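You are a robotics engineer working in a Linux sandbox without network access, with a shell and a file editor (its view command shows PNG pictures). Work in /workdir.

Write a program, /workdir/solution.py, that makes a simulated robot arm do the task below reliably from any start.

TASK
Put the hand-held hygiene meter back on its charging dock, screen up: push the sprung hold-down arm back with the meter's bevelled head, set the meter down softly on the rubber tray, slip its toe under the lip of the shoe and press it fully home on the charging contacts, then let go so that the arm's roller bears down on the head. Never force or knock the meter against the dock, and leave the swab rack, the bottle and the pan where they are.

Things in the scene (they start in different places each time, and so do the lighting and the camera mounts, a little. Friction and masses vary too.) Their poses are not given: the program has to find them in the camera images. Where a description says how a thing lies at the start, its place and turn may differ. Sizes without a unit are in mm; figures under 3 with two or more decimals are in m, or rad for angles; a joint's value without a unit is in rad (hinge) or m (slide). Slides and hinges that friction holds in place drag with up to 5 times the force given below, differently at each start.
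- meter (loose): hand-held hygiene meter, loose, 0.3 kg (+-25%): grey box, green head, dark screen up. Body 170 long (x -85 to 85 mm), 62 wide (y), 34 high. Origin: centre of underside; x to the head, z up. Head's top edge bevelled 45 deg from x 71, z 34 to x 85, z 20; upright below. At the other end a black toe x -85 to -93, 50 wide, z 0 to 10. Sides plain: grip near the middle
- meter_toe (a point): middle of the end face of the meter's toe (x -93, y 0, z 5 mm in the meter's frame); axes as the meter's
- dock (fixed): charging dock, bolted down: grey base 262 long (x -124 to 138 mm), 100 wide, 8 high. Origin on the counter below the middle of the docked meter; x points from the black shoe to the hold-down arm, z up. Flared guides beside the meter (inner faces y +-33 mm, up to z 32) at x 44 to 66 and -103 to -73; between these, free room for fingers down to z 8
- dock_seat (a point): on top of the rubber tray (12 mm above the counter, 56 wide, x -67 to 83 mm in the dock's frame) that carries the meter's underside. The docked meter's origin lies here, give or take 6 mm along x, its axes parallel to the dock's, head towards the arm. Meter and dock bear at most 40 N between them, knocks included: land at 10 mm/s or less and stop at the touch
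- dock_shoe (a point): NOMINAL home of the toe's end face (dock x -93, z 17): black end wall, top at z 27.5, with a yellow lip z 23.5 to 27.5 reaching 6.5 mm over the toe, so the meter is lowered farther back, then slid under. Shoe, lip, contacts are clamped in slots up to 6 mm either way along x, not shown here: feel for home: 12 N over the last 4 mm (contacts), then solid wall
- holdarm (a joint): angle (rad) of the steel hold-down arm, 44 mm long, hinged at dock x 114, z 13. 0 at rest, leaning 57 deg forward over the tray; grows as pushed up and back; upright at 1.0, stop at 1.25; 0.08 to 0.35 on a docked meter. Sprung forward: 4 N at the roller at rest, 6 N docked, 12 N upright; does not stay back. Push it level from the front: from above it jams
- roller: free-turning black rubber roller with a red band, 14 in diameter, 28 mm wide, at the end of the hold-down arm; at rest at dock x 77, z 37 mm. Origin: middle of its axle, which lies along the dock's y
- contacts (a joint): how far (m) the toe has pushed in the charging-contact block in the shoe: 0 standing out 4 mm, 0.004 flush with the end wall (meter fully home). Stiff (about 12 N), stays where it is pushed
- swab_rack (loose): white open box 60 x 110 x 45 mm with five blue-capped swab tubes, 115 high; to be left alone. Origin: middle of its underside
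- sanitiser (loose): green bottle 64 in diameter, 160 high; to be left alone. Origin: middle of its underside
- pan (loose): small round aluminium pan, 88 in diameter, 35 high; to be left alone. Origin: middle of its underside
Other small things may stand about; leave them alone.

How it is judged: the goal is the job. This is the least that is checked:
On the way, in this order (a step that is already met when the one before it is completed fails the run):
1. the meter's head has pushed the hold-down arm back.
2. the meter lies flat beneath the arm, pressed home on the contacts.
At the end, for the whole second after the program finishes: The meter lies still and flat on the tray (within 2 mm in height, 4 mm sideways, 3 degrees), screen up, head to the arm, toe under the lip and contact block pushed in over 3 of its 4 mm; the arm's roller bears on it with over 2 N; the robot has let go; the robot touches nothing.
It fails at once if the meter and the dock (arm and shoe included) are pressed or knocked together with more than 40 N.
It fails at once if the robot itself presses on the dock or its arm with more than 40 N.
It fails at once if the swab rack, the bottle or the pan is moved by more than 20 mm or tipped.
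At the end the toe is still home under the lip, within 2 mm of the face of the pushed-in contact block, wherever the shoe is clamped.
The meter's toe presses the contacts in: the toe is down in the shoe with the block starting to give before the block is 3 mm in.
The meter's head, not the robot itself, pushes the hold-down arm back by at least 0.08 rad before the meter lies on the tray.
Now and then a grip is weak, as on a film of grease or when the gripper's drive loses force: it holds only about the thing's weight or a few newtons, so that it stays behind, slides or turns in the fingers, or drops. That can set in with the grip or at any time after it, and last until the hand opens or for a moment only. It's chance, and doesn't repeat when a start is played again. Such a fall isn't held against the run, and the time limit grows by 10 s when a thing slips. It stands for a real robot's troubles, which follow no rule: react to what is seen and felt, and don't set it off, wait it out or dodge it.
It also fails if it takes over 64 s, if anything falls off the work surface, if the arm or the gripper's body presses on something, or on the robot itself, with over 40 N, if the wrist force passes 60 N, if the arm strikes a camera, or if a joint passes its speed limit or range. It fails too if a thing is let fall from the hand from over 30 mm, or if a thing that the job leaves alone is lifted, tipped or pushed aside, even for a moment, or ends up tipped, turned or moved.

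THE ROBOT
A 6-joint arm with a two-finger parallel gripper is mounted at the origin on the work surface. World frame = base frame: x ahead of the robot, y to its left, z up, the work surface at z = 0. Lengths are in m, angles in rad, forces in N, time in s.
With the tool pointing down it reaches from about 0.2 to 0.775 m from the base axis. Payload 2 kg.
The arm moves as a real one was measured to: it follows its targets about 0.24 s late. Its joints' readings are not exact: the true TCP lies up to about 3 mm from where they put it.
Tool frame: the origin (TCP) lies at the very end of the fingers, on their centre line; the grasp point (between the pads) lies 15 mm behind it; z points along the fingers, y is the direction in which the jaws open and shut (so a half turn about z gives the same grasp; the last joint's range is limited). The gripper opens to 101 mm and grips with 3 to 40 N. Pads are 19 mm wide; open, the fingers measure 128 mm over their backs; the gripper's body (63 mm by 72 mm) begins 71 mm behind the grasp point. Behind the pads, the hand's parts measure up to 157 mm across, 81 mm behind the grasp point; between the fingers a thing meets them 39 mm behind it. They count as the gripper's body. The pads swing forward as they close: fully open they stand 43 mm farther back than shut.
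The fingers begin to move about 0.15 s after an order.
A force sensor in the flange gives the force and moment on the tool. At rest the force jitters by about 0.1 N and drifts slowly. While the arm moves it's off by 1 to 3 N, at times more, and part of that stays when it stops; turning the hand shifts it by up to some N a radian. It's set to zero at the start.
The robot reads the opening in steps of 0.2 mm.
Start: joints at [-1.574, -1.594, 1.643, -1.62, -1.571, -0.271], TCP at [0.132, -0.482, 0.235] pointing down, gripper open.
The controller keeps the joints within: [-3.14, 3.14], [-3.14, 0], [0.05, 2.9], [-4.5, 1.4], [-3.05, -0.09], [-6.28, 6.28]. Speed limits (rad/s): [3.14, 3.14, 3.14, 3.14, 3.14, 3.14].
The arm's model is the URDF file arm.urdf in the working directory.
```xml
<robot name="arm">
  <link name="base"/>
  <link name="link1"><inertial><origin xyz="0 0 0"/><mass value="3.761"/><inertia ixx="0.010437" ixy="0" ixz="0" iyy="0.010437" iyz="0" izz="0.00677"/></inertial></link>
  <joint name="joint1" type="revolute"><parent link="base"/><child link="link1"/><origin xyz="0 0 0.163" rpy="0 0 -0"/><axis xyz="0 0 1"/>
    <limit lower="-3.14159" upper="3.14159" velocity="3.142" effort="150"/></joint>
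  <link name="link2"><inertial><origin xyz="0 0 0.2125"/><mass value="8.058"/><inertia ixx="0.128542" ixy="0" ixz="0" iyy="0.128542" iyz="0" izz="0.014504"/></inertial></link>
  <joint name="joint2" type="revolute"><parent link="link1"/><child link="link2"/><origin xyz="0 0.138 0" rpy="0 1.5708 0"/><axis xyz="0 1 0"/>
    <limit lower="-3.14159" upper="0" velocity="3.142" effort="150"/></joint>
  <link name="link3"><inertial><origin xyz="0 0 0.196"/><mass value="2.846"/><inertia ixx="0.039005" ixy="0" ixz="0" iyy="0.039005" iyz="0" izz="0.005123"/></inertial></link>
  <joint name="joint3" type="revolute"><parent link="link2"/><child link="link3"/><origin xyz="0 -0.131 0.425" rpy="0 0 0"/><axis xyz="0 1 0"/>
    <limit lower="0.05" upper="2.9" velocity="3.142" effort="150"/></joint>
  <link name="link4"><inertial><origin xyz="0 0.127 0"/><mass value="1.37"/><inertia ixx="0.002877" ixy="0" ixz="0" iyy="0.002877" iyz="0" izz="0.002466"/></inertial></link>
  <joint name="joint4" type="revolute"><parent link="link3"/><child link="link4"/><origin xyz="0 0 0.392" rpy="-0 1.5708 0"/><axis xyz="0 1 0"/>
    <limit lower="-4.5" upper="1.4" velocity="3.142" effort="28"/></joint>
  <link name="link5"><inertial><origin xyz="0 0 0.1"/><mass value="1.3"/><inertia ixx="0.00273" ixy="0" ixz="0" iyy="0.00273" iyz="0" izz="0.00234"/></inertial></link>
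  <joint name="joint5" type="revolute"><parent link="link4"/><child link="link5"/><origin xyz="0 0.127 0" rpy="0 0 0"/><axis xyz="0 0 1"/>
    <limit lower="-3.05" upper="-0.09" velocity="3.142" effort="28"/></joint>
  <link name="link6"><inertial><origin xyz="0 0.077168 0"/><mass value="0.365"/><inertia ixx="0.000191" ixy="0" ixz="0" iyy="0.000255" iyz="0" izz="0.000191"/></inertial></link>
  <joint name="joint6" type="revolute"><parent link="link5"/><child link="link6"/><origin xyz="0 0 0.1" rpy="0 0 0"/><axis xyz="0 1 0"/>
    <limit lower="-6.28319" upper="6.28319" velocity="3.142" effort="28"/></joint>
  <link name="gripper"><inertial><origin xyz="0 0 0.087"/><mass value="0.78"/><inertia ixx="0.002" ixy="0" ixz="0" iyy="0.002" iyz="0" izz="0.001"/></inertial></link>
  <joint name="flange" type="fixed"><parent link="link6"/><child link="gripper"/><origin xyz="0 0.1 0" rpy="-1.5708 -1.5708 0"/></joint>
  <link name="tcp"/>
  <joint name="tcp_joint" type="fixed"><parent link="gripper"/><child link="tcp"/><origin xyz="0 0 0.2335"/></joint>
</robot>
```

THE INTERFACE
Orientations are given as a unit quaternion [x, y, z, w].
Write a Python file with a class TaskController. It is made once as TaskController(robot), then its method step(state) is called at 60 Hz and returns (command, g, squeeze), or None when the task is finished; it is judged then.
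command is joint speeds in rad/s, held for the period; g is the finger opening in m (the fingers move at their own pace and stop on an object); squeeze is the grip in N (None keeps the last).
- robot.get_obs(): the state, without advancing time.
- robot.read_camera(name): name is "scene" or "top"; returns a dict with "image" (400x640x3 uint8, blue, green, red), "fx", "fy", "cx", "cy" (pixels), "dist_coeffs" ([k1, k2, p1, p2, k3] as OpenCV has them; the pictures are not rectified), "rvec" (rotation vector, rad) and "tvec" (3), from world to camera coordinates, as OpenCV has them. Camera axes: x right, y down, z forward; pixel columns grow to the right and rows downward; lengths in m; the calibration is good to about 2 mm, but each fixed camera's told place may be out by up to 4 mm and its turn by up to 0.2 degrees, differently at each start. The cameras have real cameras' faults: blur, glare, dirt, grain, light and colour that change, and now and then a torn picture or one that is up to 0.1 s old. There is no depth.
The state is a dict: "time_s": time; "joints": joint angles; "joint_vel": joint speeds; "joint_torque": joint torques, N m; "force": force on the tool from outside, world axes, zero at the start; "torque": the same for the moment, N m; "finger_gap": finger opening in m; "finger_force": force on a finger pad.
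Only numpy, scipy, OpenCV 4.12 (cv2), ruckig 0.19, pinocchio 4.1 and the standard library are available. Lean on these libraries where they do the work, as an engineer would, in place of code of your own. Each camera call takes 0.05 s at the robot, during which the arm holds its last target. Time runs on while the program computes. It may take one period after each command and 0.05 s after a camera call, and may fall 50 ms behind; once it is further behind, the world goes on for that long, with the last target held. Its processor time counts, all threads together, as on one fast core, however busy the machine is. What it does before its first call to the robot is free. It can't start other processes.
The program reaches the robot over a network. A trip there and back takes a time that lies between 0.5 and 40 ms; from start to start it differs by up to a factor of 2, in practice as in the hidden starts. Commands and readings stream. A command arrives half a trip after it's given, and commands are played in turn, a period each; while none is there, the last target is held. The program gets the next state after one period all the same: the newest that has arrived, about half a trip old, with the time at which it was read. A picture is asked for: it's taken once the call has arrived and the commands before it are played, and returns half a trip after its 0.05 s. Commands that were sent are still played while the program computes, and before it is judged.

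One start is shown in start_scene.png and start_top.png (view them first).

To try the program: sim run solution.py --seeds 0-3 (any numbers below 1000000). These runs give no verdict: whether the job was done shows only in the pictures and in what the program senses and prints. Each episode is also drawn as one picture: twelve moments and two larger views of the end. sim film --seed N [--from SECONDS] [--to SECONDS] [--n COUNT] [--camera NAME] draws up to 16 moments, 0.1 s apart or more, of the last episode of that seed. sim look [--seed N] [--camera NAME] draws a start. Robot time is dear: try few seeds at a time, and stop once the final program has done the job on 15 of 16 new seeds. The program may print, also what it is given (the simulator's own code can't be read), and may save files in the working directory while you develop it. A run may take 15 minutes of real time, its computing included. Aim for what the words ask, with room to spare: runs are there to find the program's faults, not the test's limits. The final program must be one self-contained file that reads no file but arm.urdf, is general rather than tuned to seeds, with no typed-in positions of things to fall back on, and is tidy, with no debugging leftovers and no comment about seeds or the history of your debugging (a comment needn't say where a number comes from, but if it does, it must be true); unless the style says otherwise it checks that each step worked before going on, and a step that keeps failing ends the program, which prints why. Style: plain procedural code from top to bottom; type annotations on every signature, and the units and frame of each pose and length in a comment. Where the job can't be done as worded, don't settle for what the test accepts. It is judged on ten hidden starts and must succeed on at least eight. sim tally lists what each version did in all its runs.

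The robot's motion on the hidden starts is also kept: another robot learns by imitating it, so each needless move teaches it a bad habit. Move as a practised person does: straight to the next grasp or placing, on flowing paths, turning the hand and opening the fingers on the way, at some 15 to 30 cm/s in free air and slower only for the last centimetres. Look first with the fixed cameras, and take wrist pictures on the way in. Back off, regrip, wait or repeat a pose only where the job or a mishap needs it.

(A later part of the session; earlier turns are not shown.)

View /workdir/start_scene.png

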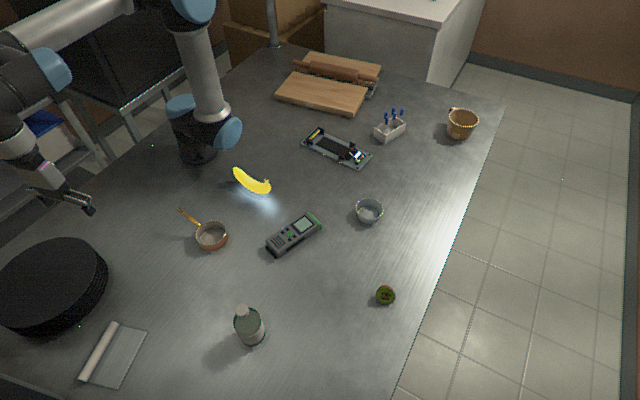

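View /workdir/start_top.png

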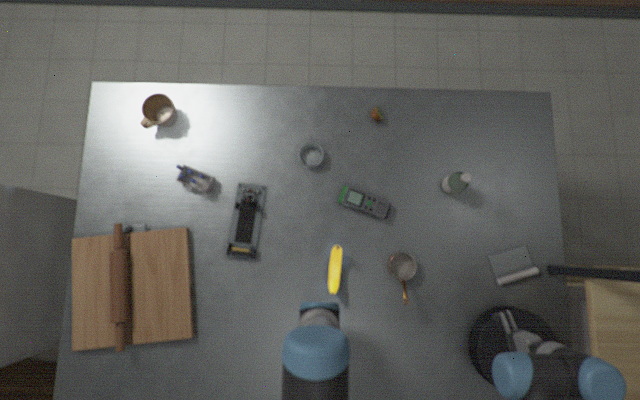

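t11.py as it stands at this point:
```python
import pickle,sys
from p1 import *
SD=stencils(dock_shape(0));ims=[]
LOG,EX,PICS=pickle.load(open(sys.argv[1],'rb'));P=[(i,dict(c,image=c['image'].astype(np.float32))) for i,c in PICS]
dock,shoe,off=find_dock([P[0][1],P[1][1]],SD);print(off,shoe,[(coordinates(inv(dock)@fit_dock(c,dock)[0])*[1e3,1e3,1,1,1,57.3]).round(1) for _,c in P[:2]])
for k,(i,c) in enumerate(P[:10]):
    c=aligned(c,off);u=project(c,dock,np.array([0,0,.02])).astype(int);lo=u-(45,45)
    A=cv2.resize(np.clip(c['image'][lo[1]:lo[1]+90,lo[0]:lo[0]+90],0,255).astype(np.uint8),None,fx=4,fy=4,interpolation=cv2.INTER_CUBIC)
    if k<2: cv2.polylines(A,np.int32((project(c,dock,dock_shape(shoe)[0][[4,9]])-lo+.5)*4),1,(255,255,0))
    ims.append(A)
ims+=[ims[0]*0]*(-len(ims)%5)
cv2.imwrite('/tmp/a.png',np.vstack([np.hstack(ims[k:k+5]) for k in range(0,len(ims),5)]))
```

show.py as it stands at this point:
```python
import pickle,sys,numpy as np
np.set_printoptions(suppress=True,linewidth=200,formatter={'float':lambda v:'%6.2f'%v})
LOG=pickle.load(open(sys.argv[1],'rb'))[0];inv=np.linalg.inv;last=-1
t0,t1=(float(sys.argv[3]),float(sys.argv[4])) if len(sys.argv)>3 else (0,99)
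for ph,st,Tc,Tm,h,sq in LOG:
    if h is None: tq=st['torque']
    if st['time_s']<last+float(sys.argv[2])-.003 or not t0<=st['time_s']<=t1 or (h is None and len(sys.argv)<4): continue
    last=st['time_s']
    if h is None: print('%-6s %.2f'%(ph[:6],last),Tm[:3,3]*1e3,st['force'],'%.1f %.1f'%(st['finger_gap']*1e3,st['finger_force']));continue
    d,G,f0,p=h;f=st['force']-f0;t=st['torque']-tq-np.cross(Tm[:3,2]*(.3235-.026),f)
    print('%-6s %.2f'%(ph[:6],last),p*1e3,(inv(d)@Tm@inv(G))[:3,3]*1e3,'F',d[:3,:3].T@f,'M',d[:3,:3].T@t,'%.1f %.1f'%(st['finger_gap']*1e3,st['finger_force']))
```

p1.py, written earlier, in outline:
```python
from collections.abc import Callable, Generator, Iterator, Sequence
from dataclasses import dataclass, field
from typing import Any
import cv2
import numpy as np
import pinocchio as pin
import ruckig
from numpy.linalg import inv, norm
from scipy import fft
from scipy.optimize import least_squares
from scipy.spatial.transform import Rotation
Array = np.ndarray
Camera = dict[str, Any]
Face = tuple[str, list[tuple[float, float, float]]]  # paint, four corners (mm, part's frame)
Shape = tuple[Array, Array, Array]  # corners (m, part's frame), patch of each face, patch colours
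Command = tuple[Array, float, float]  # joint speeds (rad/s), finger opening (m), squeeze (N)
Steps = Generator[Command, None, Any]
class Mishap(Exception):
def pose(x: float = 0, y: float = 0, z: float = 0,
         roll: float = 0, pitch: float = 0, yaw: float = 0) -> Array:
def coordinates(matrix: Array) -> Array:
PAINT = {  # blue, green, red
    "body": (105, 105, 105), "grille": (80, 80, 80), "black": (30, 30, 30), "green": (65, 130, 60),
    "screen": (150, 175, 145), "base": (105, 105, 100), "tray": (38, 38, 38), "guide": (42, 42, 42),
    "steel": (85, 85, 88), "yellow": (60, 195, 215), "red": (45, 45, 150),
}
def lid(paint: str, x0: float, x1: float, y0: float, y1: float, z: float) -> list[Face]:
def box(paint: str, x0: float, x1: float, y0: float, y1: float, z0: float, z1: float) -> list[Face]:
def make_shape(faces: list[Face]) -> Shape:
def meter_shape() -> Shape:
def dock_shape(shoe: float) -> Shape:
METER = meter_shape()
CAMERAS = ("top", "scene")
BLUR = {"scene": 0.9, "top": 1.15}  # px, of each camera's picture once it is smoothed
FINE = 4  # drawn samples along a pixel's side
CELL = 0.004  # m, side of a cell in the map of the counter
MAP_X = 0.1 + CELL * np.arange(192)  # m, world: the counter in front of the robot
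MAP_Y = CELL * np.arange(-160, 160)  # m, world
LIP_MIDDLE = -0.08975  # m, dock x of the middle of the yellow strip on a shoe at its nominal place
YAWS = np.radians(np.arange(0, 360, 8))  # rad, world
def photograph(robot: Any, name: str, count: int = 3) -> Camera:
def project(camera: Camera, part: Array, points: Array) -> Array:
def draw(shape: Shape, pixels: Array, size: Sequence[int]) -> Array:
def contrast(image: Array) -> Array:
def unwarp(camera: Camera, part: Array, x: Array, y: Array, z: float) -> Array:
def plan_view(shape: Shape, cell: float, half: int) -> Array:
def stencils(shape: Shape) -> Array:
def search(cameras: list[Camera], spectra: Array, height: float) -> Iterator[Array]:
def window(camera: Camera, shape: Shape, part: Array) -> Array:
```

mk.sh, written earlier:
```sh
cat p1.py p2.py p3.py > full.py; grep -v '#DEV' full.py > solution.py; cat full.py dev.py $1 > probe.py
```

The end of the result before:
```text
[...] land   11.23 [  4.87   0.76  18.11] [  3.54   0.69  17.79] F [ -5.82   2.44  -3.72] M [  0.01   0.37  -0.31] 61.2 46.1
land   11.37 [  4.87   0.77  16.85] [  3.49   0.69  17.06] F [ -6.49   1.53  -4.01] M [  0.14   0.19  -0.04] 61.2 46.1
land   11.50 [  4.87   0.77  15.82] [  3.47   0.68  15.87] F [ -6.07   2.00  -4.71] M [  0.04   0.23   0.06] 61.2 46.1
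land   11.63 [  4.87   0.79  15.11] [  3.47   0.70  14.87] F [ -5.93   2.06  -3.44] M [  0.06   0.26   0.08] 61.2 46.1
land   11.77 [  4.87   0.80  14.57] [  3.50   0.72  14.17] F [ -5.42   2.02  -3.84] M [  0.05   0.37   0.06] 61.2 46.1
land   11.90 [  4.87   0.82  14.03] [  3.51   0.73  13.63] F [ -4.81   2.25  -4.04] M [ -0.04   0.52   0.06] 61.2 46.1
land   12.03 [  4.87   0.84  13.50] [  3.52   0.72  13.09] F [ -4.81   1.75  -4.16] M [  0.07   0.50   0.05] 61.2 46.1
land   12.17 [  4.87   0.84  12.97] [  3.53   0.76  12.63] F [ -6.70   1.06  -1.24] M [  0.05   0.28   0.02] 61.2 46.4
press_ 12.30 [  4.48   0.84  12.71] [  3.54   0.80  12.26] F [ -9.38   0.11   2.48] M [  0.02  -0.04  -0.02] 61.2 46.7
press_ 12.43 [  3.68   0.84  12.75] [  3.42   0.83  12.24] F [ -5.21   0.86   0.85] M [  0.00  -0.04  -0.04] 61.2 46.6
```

```bash
cd /workdir; cat > tamper.py <<'E'
TS=dict(n=None);_travel=travel
def travel(rig,goal,*a):
    TS['goal']=goal;TS['rig']=rig;return _travel(rig,goal,*a)
def TAMPER(ph,st,c,h):
    if TS['n'] is None and ph=='carry':
        d=norm((tool_pose(TS['rig'],st['joints'])-TS['goal'])[:2,3])
        if d<DIST: TS['n']=0;print('DROP at %.0f mm from hover'%(d*1e3))
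    if TS['n'] is not None and TS['n']<8:
        TS['n']+=1;return c[0],.072,c[2]
    return c
E
i=20; for D in 0.07 0.11 0.15 0.2; do sh mk.sh tamper.py; echo "DIST=$D" >> probe.py; sim run probe.py --seeds $i; i=$((i+1)); done
```

```text
seed 20: ran (22.84 s, 0.69 s of it while the program computed)
  peaks (forces smoothed over 0.04 s; joint_speed as a share of its limit): {'wrist_N': 20.66, 'joint_speed': 0.54}
  printed:
    DROP at 65 mm from hover
    Attempt 1 failed at 7.9 s: the meter slid out of the fingers.
    found [-29.46  -1.86  19.88   0.     6.29   1.95] True False
    hover 1.0 0.0 match 0.94
    roller 0.6 [-11.96   0.    32.07]
    touch [ 8.6   0.94 13.56]
    wall 1.3 shoe -0.8 F by x [-2.92 -2.39  8.51  8.27  8.1   8.5  17.16]
    end [ 0.5 -0.5] match 0.61
    The meter is docked.
    /workdir/data/r_236145.pkl pick@0.0 carry@5.2 find_again@7.9 pick@9.5 carry@13.3 job@14.1 push_arm@14.2 land@16.1 press_home@18.3 let_go@20.3 confirm@20.5 job@21.4
seed 20 drawn, picture: /workdir/pics/film_47_20.png
1 run
seed 21: ran (31.94 s, 3.08 s of it while the program computed)
  peaks (forces smoothed over 0.04 s; joint_speed as a share of its limit): {'wrist_N': 6.31, 'joint_speed': 0.79}
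  printed:
    DROP at 109 mm from hover
    Attempt 1 failed at 6.4 s: the meter slid out of the fingers.
    found [-261.03 -462.72    3.88   -0.      2.26   77.62] False False
    Attempt 2 failed at 14.0 s: the fingers got no firm grip on the meter.
    found [-268.16 -461.59    3.8    -0.      4.37   74.87] False False
    Attempt 3 failed at 20.8 s: the fingers got no firm grip on the meter.
    found [-250.64 -463.55    0.      0.     -0.     81.1 ] False False
    Attempt 4 failed at 26.7 s: the fingers got no firm grip on the meter.
    stayed [-1.5  1.   0.   0.   0.   0. ] 0.6815399479827817
    found [-251.86 -464.88    0.      0.     -0.     81.1 ] False False
    Attempt 5 failed at 28.6 s: the fingers got no firm grip on the meter.
    stayed [-0.  -0.5  0.   0.   0.   0. ] 0.6607325856651292
    found [-251.37 -464.95    0.      0.     -0.     81.1 ] False False
    Attempt 6 failed at 30.3 s: the fingers got no firm grip on the meter.
    Giving up: 6 attempts failed.
    /workdir/data/r_237488.pkl pick@0.0 carry@4.1 find_again@6.4 pick@8.2 find_again@14.0 pick@16.2 find_again@20.8 pick@23.0 find_again@26.7 pick@27.1 find_again@28.6 pick@28.9 let_go@30.3 job@30.6
seed 21 drawn, picture: /workdir/pics/film_48_21.png
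1 run
seed 22: ran (31.17 s, 1.43 s of it while the program computed)
  peaks (forces smoothed over 0.04 s; joint_speed as a share of its limit): {'wrist_N': 19.97, 'joint_speed': 0.36}
  printed:
    Attempt 1 failed at 6.0 s: the meter slid out of the fingers.
    found [ 90.2  327.39   0.     0.    -0.   115.72] False False
    DROP at 148 mm from hover
    Attempt 2 failed at 13.7 s: the meter slid out of the fingers.
    found [-5.34 55.36 13.42  0.    7.14 40.59] False False
    hover -1.0 2.5 match 0.95
    roller -1.6 [-9.57  0.   32.03]
    touch [ 4.96  0.65 13.96]
    wall -4.2 shoe -4.4 F by x [-1.39 -1.32  7.94  8.98  9.25  9.14 17.26]
    end [0.  0.5] match 0.74
    The meter is docked.
    /workdir/data/r_238937.pkl pick@0.0 carry@5.3 find_again@6.0 pick@8.6 carry@12.1 find_again@13.7 pick@15.8 carry@20.2 job@22.2 push_arm@22.3 land@24.1 press_home@26.3 let_go@28.5 confirm@28.8 job@29.6
seed 22 drawn, picture: /workdir/pics/film_49_22.png
1 run
seed 23: ran (26.53 s, 0.89 s of it while the program computed)
  peaks (forces smoothed over 0.04 s; joint_speed as a share of its limit): {'wrist_N': 28.74, 'joint_speed': 0.42}
  printed:
    DROP at 197 mm from hover
    Attempt 1 failed at 6.1 s: the meter slid out of the fingers.
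    found [ 41.92 -83.54   0.     0.    -0.     7.72] False False
    hover -1.5 1.0 match 0.92
    roller 2.0 [-13.11   0.    32.09]
    touch [11.51  0.21 11.37]
    wall 7.0 shoe 2.8 F by x [-9.28 -9.28 -7.73 -5.52 -3.69  0.38 27.11]
    Attempt 2 failed at 20.3 s: the toe stopped short of the end wall.
    stayed [-1. -3.  0.  0.  0.  0.] 0.5824301894773615
    found [ 7.8 -3.  12.   0.   0.   0. ] True True
    wall 2.1 shoe 2.8 F by x [-3.07  1.84 10.15 10.85 11.08 10.75 17.26]
    end [-0.5 -2. ] match 0.64
    The meter is docked.
    /workdir/data/r_240027.pkl pick@0.0 carry@4.3 find_again@6.1 pick@8.1 carry@11.5 job@13.4 push_arm@13.5 land@15.4 press_home@18.2 find_again@20.3 pick@20.5 press_home@22.4 let_go@24.0 confirm@24.2 job@25.1
seed 23 drawn, picture: /workdir/pics/film_50_23.png
1 run
```

View /workdir/pics/film_48_21.png

```bash
cd /workdir; python t11.py data/r_237488.pkl;  python show.py data/r_240027.pkl .1 10.8 11.8; python show.py data/r_240027.pkl .13 14.3 20.3
```

View /tmp/a.png

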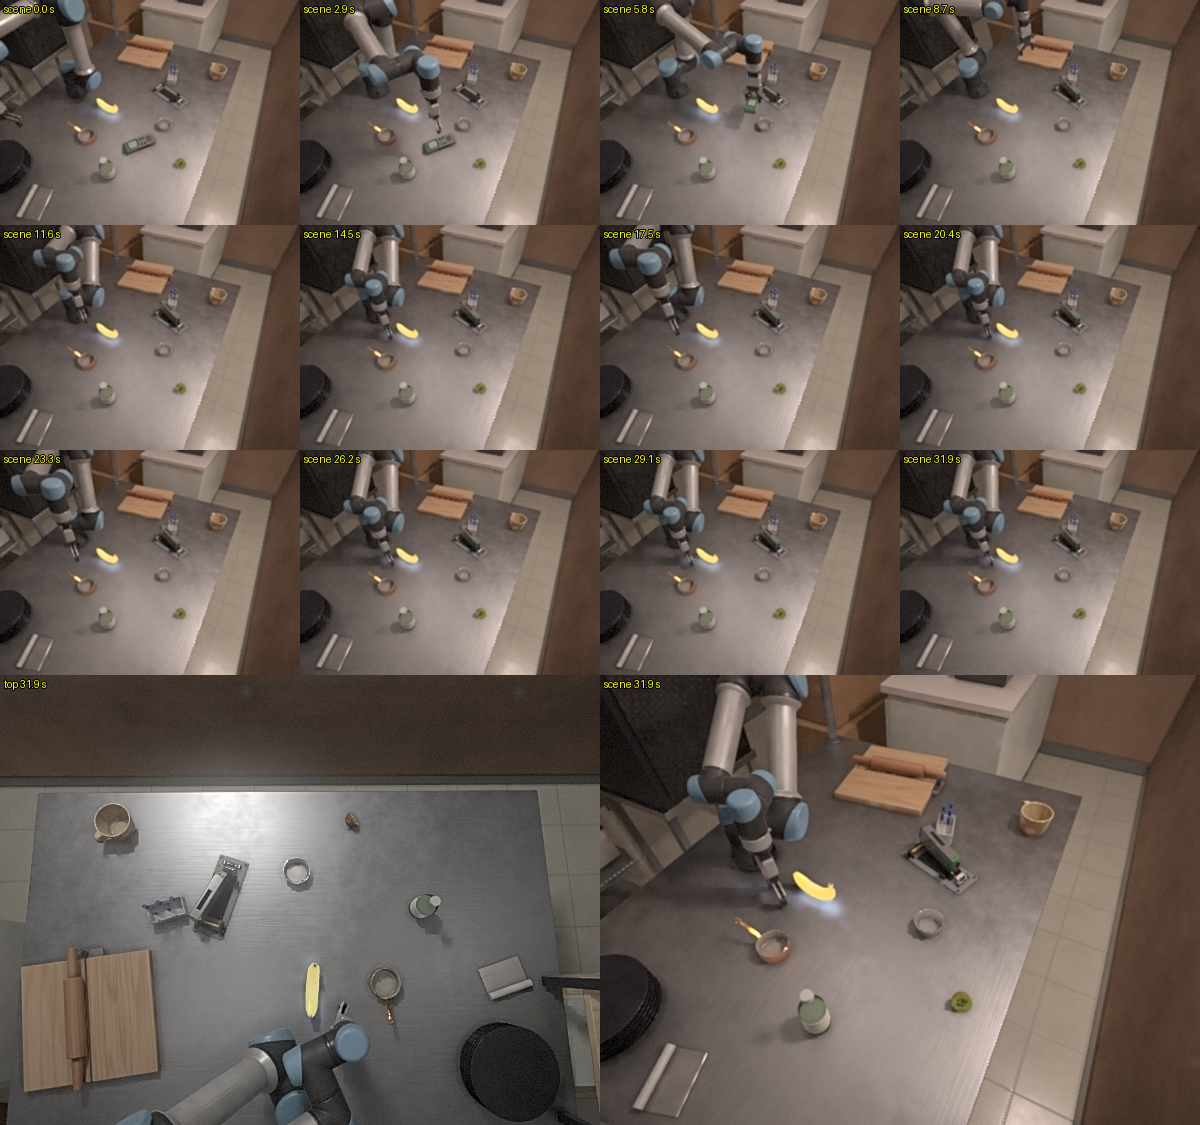

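```text
{'top': array([2.73870330e-03, 7.75749056e-05, 0.00000000e+00]), 'scene': array([-2.73870330e-03, -7.75749056e-05,  0.00000000e+00])} 0.0019439161003008618 [array([ 2.3,  0.9,  0. ,  0. ,  0. , -0.1]), array([-2.7, -0.9,  0. ,  0. , -0. ,  0.5])]
pick   10.80 [526.83  53.31  35.76] [ -5.97  -5.30  -1.75] 86.1 0.0
pick   10.90 [526.41  53.28  17.57] [ -6.15  -5.33  -0.46] 86.1 0.0
pick   11.00 [525.97  53.32   6.32] [ -5.76  -6.22   0.25] 86.1 0.0
pick   11.10 [525.80  53.33   0.74] [ -6.26  -6.75  -0.35] 86.1 0.0
pick   11.20 [525.71  53.34  -1.91] [ -6.08  -6.48   0.55] 86.1 0.0
pick   11.30 [525.70  53.34  -3.07] [ -5.97  -6.02   0.73] 84.8 0.0
pick   11.40 [525.61  53.55  -3.61] [ -8.44  -2.87   3.12] 72.6 1.7
pick   11.50 [525.80  53.68  -3.32] [-14.92  -3.32  18.98] 63.5 36.9
carry  11.60 [525.81  53.70  -3.27] [-14.37  -3.56  17.86] 63.5 37.7
carry  11.70 [525.71  53.71  -2.98] [ -8.79  -3.66   5.31] 63.3 41.7
carry  11.80 [525.21  53.47  -0.01] [ -5.46  -6.22  -3.37] 63.1 44.5
push_a 14.31 [-17.61   0.00  32.33] [-21.23  -0.07  32.87] F [ -0.62   1.17  -0.62] M [ -0.34  -0.15  -0.02] 63.1 44.5
push_a 14.44 [-13.61   0.00  32.10] [-17.64  -0.07  32.12] F [ -0.26   0.86  -0.17] M [ -0.26  -0.03  -0.02] 63.1 44.5
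push_a 14.57 [ -7.61   0.00  32.09] [-13.25  -0.06  31.21] F [-11.13   1.04   1.18] M [ -0.34   0.02  -0.01] 63.1 44.6
push_a 14.71 [ -3.61   0.00  32.09] [ -9.05  -0.04  31.23] F [ -9.98   0.29  -0.37] M [ -0.22   0.06  -0.05] 63.1 44.5
push_a 14.84 [  0.39   0.00  32.09] [ -5.01  -0.08  31.23] F [ -9.47   0.24   0.23] M [ -0.32   0.14  -0.07] 63.1 44.5
push_a 14.97 [  4.39   0.00  32.09] [ -1.00  -0.11  31.22] F [ -9.37  -0.89   0.03] M [ -0.05   0.17  -0.10] 63.1 44.6
push_a 15.11 [  8.39   0.00  32.09] [  2.99  -0.14  31.21] F [-10.14  -0.88   0.31] M [ -0.13  -0.03  -0.12] 63.1 44.6
push_a 15.24 [ 11.88   0.00  32.09] [  6.97  -0.16  31.19] F [-10.11  -0.33   0.38] M [ -0.36   0.03  -0.14] 63.1 44.7
push_a 15.38 [ 13.19   0.00  32.09] [ 10.15  -0.18  31.17] F [-11.05  -0.56   1.01] M [ -0.30  -0.25  -0.16] 63.1 44.7
land   15.51 [ 13.34   0.00  31.32] [ 11.41  -0.18  31.10] F [-10.88  -0.18   0.95] M [ -0.39  -0.15  -0.13] 63.1 44.7
land   15.64 [ 13.34   0.00  30.17] [ 11.53  -0.12  30.28] F [-10.85  -0.04   0.26] M [ -0.38  -0.15  -0.12] 63.1 44.6
land   15.78 [ 13.34   0.00  28.91] [ 11.49  -0.12  29.11] F [-10.46   0.02  -0.64] M [ -0.19  -0.02  -0.03] 63.1 44.5
land   15.91 [ 13.34   0.00  27.64] [ 11.38  -0.02  27.78] F [-10.04   1.10  -1.77] M [ -0.19   0.10   0.10] 63.1 44.8
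land   16.04 [ 13.34   0.03  26.39] [ 11.24   0.12  26.38] F [ -8.23   3.12  -4.71] M [ -0.27   0.59   0.29] 62.9 45.5
land   16.18 [ 13.34   0.19  25.56] [ 11.12   0.26  25.04] F [ -7.00   4.27  -6.28] M [ -0.32   0.85   0.39] 62.9 46.1
land   16.31 [ 13.34   0.37  24.84] [ 11.11   0.35  24.15] F [ -6.78   3.46  -6.70] M [ -0.29   0.86   0.32] 62.9 46.2
land   16.44 [ 13.34   0.45  23.78] [ 11.18   0.39  23.36] F [ -7.04   2.32  -5.90] M [ -0.25   0.75   0.23] 62.9 46.1
land   16.57 [ 13.34   0.47  22.51] [ 11.29   0.39  22.28] F [ -6.88   1.65  -6.12] M [ -0.27   0.75   0.16] 62.9 46.2
land   16.71 [ 13.34   0.47  21.24] [ 11.38   0.34  21.05] F [ -7.33   1.51  -6.61] M [ -0.34   0.56   0.10] 62.9 46.3
land   16.84 [ 13.34   0.47  19.98] [ 11.44   0.30  19.79] F [ -6.51   1.25  -5.76] M [ -0.39   0.77   0.09] 62.9 46.4
land   16.98 [ 13.34   0.47  18.71] [ 11.45   0.24  18.53] F [ -7.41   0.62  -5.00] M [ -0.39   0.56   0.05] 62.9 46.8
land   17.11 [ 13.34   0.47  17.44] [ 11.45   0.18  17.27] F [ -7.97  -0.30  -3.92] M [ -0.32   0.54   0.01] 62.9 47.1
land   17.24 [ 13.34   0.47  16.25] [ 11.43   0.13  16.02] F [ -8.21  -0.43  -3.84] M [ -0.42   0.59  -0.02] 62.9 47.4
land   17.38 [ 13.34   0.47  15.41] [ 11.38   0.09  14.84] F [ -8.94  -1.17  -3.53] M [ -0.29   0.53  -0.01] 62.9 47.6
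land   17.51 [ 13.34   0.47  14.82] [ 11.34   0.09  14.00] F [ -9.30  -0.96  -3.35] M [ -0.39   0.50  -0.02] 62.9 47.7
land   17.64 [ 13.34   0.47  14.28] [ 11.31   0.13  13.40] F [ -9.27  -0.22  -3.29] M [ -0.48   0.58   0.03] 62.9 47.7
land   17.77 [ 13.34   0.47  13.75] [ 11.30   0.15  12.86] F [ -9.81  -0.52  -2.83] M [ -0.37   0.48   0.03] 62.9 47.7
land   17.91 [ 13.34   0.47  13.22] [ 11.29   0.20  12.34] F [-10.14  -0.46  -2.79] M [ -0.26   0.44   0.11] 62.9 47.6
land   18.04 [ 13.34   0.47  12.68] [ 11.37   0.23  11.91] F [-10.08  -0.60  -0.90] M [ -0.36   0.52   0.27] 62.9 47.3
land   18.18 [ 13.34   0.47  12.30] [ 11.48   0.22  11.50] F [ -9.56  -0.91   0.43] M [ -0.44   0.67   0.42] 62.9 46.9
press_ 18.31 [ 12.76   0.47  12.24] [ 11.53   0.20  11.23] F [ -8.96  -0.78   0.34] M [ -0.51   0.66   0.46] 62.9 46.7
press_ 18.44 [ 11.96   0.47  12.19] [ 11.00   0.31  11.13] F [ -7.74   0.82  -2.55] M [ -0.43   0.51   0.18] 62.9 46.7
press_ 18.57 [ 11.16   0.47  12.06] [ 10.26   0.30  10.99] F [ -6.03   1.08  -4.75] M [ -0.38   0.55   0.11] 62.9 46.6
press_ 18.71 [ 10.36   0.47  11.90] [  9.54   0.28  10.85] F [ -4.83   0.77  -5.49] M [ -0.25   0.60   0.08] 62.9 46.4
press_ 18.84 [  9.56   0.47  11.74] [  8.89   0.26  10.77] F [ -3.37   0.80  -4.48] M [ -0.32   0.83   0.11] 62.9 46.4
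press_ 18.98 [  8.76   0.47  11.60] [  8.25   0.26  10.73] F [ -3.27   0.98  -3.92] M [ -0.42   0.67   0.12] 62.9 46.4
press_ 19.11 [  7.96   0.47  11.46] [  7.94   0.26  10.83] F [  1.46   1.08  -4.87] M [ -0.38   0.63   0.10] 62.9 46.4
press_ 19.24 [  7.16   0.47  11.40] [  7.78   0.25  11.01] F [  6.47   1.17  -4.69] M [ -0.36   0.75   0.10] 62.9 46.5
press_ 19.38 [  6.36   0.47  11.40] [  7.62   0.25  11.28] F [ 10.65   1.74  -5.13] M [ -0.43   0.60   0.04] 62.9 46.5
press_ 19.51 [  5.56   0.47  11.40] [  7.45   0.25  11.60] F [ 14.76   1.78  -5.10] M [ -0.36   0.45  -0.04] 62.9 46.5
press_ 19.64 [  4.96   0.47  11.40] [  7.29   0.25  11.91] F [ 19.45   1.62  -6.06] M [ -0.20   0.51  -0.11] 62.9 46.5
press_ 19.77 [  4.55   0.47  11.40] [  7.17   0.25  12.15] F [ 22.44   2.15  -6.22] M [ -0.29   0.49  -0.17] 62.9 46.5
press_ 19.91 [  4.15   0.49  11.40] [  7.09   0.25  12.33] F [ 24.36   2.45  -5.80] M [ -0.33   0.35  -0.22] 62.9 46.6
press_ 20.04 [  3.75   0.52  11.40] [  7.00   0.25  12.48] F [ 26.71   2.31  -6.27] M [ -0.29   0.36  -0.24] 62.9 46.7
press_ 20.18 [  4.49   0.55  11.40] [  6.92   0.26  12.63] F [ 28.24   2.25  -6.57] M [ -0.31   0.23  -0.28] 62.9 46.7
```

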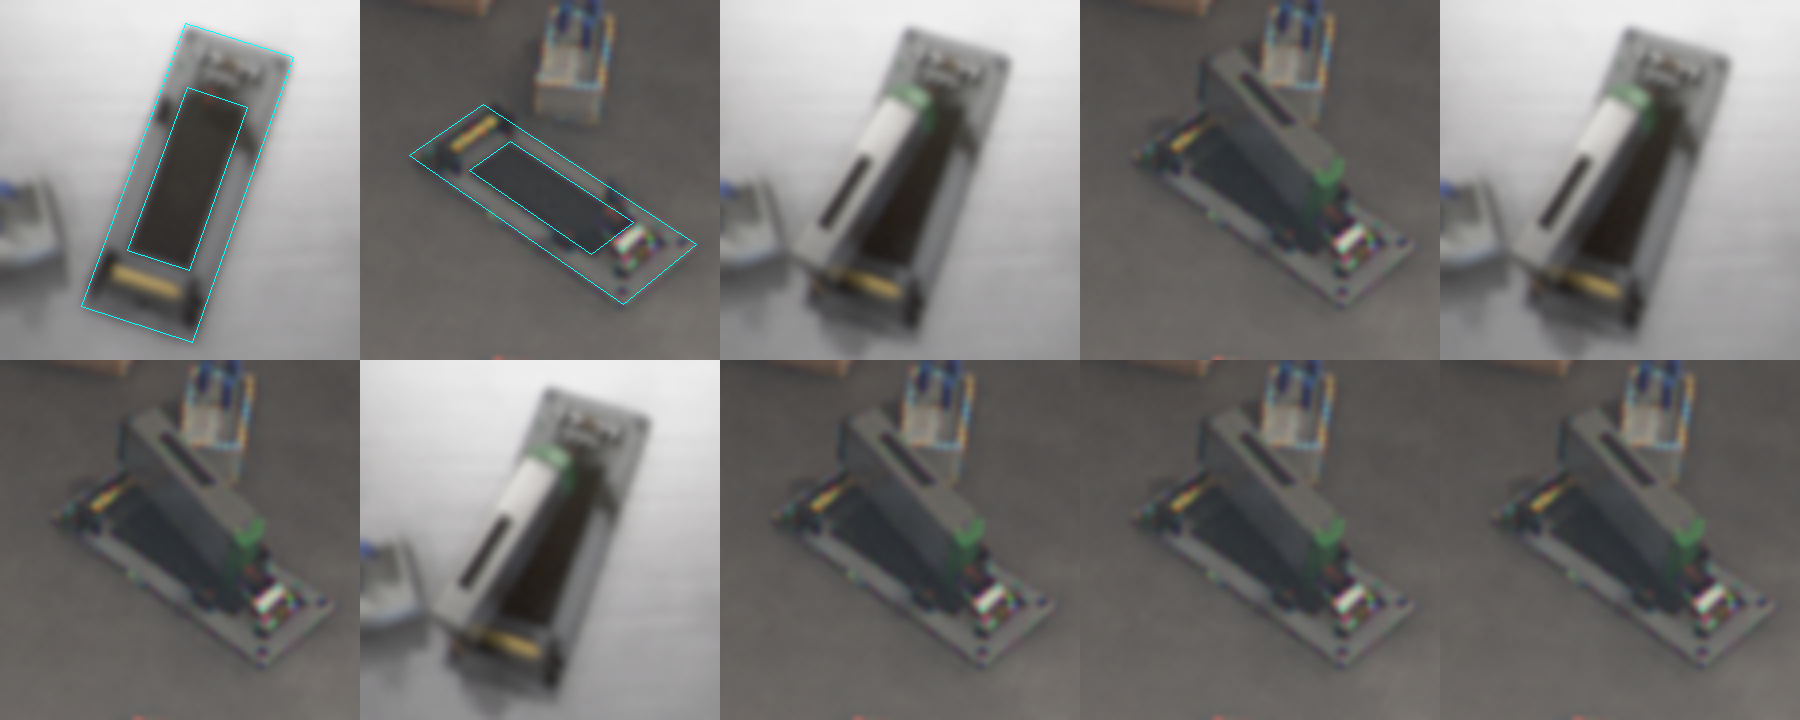

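```bash
cd /workdir; cat > t13.py <<'E'
import pickle,sys,glob
from p1 import *
SD=stencils(dock_shape(0));SM=stencils(METER);far=pose(0,0,-5)
for fn in sorted(glob.glob('data/r_*')):
    LOG,EX,PICS=pickle.load(open(fn,'rb'));P=[dict(c,image=c['image'].astype(np.float32)) for i,c in PICS]
    K=[k for k,c in enumerate(P) if c['name']=='top']
    dock,shoe,off=find_dock(P[:2],SD)
    for k in K[:3]:
        cams=[aligned(c,off) for c in P[k:k+2]];o=[]
        for r in search(cams,SM,.044 if k else .034):
            m,f=fit_meter(cams,r,(0,1,5))
            if k: m,f=min([(m,f)]+[fit_meter(cams,r@pose(z=z),(0,1,2,4,5)) for z in(.006,.022)],key=lambda g:g[1])
            o.append('%.2f %.2f %.2f'%(f,*[find_near(c,m,far)[1] for c in cams]))
        print(fn[7:13],k,' | '.join(o))
E
OMP_NUM_THREADS=1 python t13.py; python show.py data/r_236145.pkl .03 14.95 15.3
```

```text
215919 0 0.11 0.98 0.90 | 0.36 0.32 0.28 | 0.15 -0.13 0.29 | 0.21 -0.02 -0.09
217051 0 0.11 0.98 0.90 | 0.36 0.32 0.28 | 0.15 -0.13 0.29 | 0.21 -0.02 -0.09
217085 0 0.07 0.96 0.90 | 0.36 0.54 0.13 | 0.43 0.49 0.17 | 0.30 -0.09 0.08
221656 0 0.16 0.98 0.74 | 0.42 0.37 0.23 | 0.20 -0.04 0.20 | 0.25 0.41 0.10
221892 0 0.05 0.98 0.97 | 0.45 0.48 0.44 | 0.39 0.67 0.03 | 0.48 0.07 0.29
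221892 3 0.15 0.73 0.53 | 0.38 0.58 0.09 | 0.18 0.38 -0.23 | 0.24 0.80 0.78
222264 0 0.10 0.90 0.94 | 0.47 0.46 0.38 | 0.44 -0.20 -0.26 | 0.42 0.11 0.03
222264 3 0.21 0.87 0.59 | 0.37 0.31 0.08 | 0.49 -0.13 0.12 | 0.15 0.14 -0.13
223344 0 0.09 0.97 0.74 | 0.29 -0.11 0.08 | 0.46 0.49 0.03 | 0.26 -0.10 -0.42
223344 3 0.14 0.78 0.67 | 0.35 0.24 0.21 | 0.19 0.31 0.42 | 0.50 -0.47 -0.47
223344 5 0.14 0.86 0.63 | 0.35 0.17 0.14 | 0.15 0.43 0.42 | 0.47 -0.43 0.45
224822 0 0.14 0.98 0.85 | 0.49 0.42 0.29 | 0.38 0.17 0.04 | 0.32 0.34 -0.07
224839 0 0.16 0.98 0.74 | 0.42 0.37 0.23 | 0.20 -0.04 0.20 | 0.25 0.41 0.10
225420 0 0.09 0.97 0.74 | 0.29 -0.11 0.08 | 0.46 0.49 0.03 | 0.26 -0.10 -0.42
225420 3 0.09 0.95 0.91 | 0.68 0.05 -0.08 | 0.55 0.11 0.01 | 0.17 0.45 0.39
226163 0 0.05 0.98 0.97 | 0.45 0.48 0.44 | 0.39 0.67 0.03 | 0.48 0.07 0.29
226163 3 0.09 0.97 0.78 | 0.49 0.31 0.25 | 0.60 0.29 -0.06 | 0.17 0.37 0.04
226163 6 0.08 0.97 0.88 | 0.19 0.41 -0.18 | 0.24 0.77 0.78 | 0.47 0.34 -0.01
228821 0 0.05 0.98 0.97 | 0.45 0.48 0.44 | 0.39 0.67 0.03 | 0.48 0.07 0.29
228843 0 0.15 0.96 0.90 | 0.51 0.49 0.26 | 0.41 -0.07 0.16 | 0.22 0.31 -0.06
228889 0 0.10 0.94 0.60 | 0.40 0.36 0.17 | 0.40 0.43 0.34 | 0.43 0.02 -0.08
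229347 0 0.16 0.93 0.44 | 0.38 0.03 0.04 | 0.34 0.35 0.76 | 0.34 -0.12 -0.03
229347 3 0.17 0.79 0.62 | 0.30 -0.18 -0.20 | 0.26 0.73 0.50 | 0.39 0.52 0.04
229413 0 0.19 0.98 0.90 | 0.42 0.32 0.37 | 0.27 -0.03 0.01 | 0.39 0.68 -0.01
232177 0 0.16 0.93 0.44 | 0.38 0.03 0.04 | 0.34 0.35 0.76 | 0.34 -0.12 -0.03
232291 0 0.13 0.94 0.55 | 0.50 -0.09 -0.13 | 0.36 -0.33 -0.10 | 0.24 0.06 0.05
232303 0 0.11 0.96 0.70 | 0.50 0.39 0.35 | 0.43 0.56 0.12 | 0.64 0.23 -0.02
232854 0 0.09 0.97 0.93 | 0.55 0.26 0.28 | 0.46 0.03 -0.21 | 0.40 0.50 0.03
233200 0 0.21 0.97 0.66 | 0.56 0.25 0.26 | 0.29 0.15 0.10 | 0.34 0.31 -0.12
233200 4 0.15 0.82 0.34 | 0.23 0.29 -0.00 | 0.22 0.80 0.61 | 0.46 0.37 0.09
233200 7 0.14 0.96 0.54 | 0.22 0.30 0.02 | 0.41 0.42 0.21 | 0.19 0.80 0.60
233248 0 0.13 0.98 0.74 | 0.37 0.37 0.31 | 0.39 -0.07 0.32 | 0.31 -0.17 -0.03
233248 2 0.14 0.98 0.74 | 0.36 0.40 0.28 | 0.50 -0.02 -0.13 | 0.30 -0.08 0.42
234536 0 0.21 0.97 0.66 | 0.56 0.25 0.26 | 0.29 0.15 0.10 | 0.34 0.31 -0.12
234560 0 0.08 0.94 0.64 | 0.29 0.26 0.22 | 0.42 0.03 0.13 | 0.43 0.11 -0.06
234603 0 0.26 0.95 0.83 | 0.58 0.32 0.11 | 0.69 0.52 0.32 | 0.31 0.27 0.14
234992 0 0.09 0.94 0.85 | 0.45 0.42 0.25 | 0.19 0.29 0.34 | 0.52 0.06 0.26
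234992 3 0.10 0.97 0.85 | 0.50 0.24 0.26 | 0.65 0.49 -0.01 | 0.33 -0.19 -0.14
235157 0 0.07 0.97 0.95 | 0.40 0.32 0.21 | 0.40 0.23 0.08 | 0.20 0.33 0.06
236145 0 0.09 0.98 0.90 | 0.35 0.41 0.14 | 0.45 0.36 0.01 | 0.38 0.21 0.13
236145 2 0.05 0.97 0.92 | 0.44 0.27 0.25 | 0.67 -0.22 -0.02 | 0.39 0.08 -0.08
237488 0 0.06 0.98 0.90 | 0.35 0.37 0.36 | 0.36 -0.17 -0.08 | 0.61 0.36 0.28
237488 2 0.40 0.09 0.13 | 0.14 0.25 -0.41 | 0.61 -0.17 0.10 | 0.18 0.81 0.79
237488 4 0.22 0.21 0.76 | 0.40 0.11 0.10 | 0.27 0.26 0.40 | 0.67 0.31 0.37
238937 0 0.12 0.97 0.86 | 0.60 0.43 0.31 | 0.28 -0.14 -0.18 | 0.39 0.70 0.45
238937 2 0.09 0.96 0.85 | 0.41 0.34 0.16 | 0.27 -0.05 0.40 | 0.15 0.28 0.37
238937 4 0.08 0.94 0.90 | 0.42 0.68 0.57 | 0.34 0.19 0.20 | 0.18 0.72 0.37
240027 0 0.16 0.79 0.93 | 0.56 -0.04 -0.08 | 0.62 0.39 0.18 | 0.47 -0.34 0.13
240027 2 0.09 0.98 0.88 | 0.45 0.49 0.22 | 0.53 -0.50 0.48 | 0.12 0.45 0.03
push_a 14.95 [-20.81   0.00  32.90] [-22.01   0.20  34.66] F [ -0.30  -0.12   1.13] M [  0.01  -0.07  -0.02] 61.4 44.1
push_a 14.98 [-19.96   0.00  32.67] [-21.84   0.21  33.97] F [ -0.54  -0.17   0.72] M [  0.03  -0.12  -0.01] 61.4 44.1
push_a 15.02 [-18.96   0.00  32.51] [-21.60   0.21  33.43] F [ -0.27  -0.08   1.10] M [  0.00  -0.02  -0.00] 61.4 44.1
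push_a 15.05 [-17.96   0.00  32.38] [-21.18   0.21  33.01] F [ -0.23   0.19   1.08] M [ -0.07   0.01  -0.00] 61.4 44.1
push_a 15.08 [-16.96   0.00  32.29] [-20.53   0.20  32.71] F [  0.19  -0.62   1.05] M [  0.15   0.11   0.00] 61.4 44.1
push_a 15.12 [-15.96   0.00  32.21] [-19.73   0.19  32.47] F [ -0.78  -0.63   1.03] M [  0.17  -0.19  -0.02] 61.4 44.1
push_a 15.15 [-14.96   0.00  32.16] [-18.83   0.18  32.30] F [ -0.50  -0.41   1.23] M [  0.09  -0.11  -0.01] 61.4 44.1
push_a 15.18 [-13.96   0.00  32.12] [-17.90   0.17  32.17] F [ -0.92  -0.65   1.42] M [  0.16  -0.23  -0.01] 61.4 44.1
push_a 15.22 [-12.96   0.00  32.09] [-16.93   0.16  32.06] F [ -0.40  -0.51   1.11] M [  0.13  -0.08  -0.01] 61.4 44.1
push_a 15.25 [-11.96   0.00  32.07] [-15.95   0.16  31.98] F [ -1.58  -0.46   1.32] M [  0.12  -0.06  -0.06] 61.4 44.1
push_a 15.28 [-10.35   0.00  32.07] [-14.81   0.15  31.80] F [ -9.96  -0.15   2.03] M [  0.03   0.04  -0.07] 61.4 44.1
```

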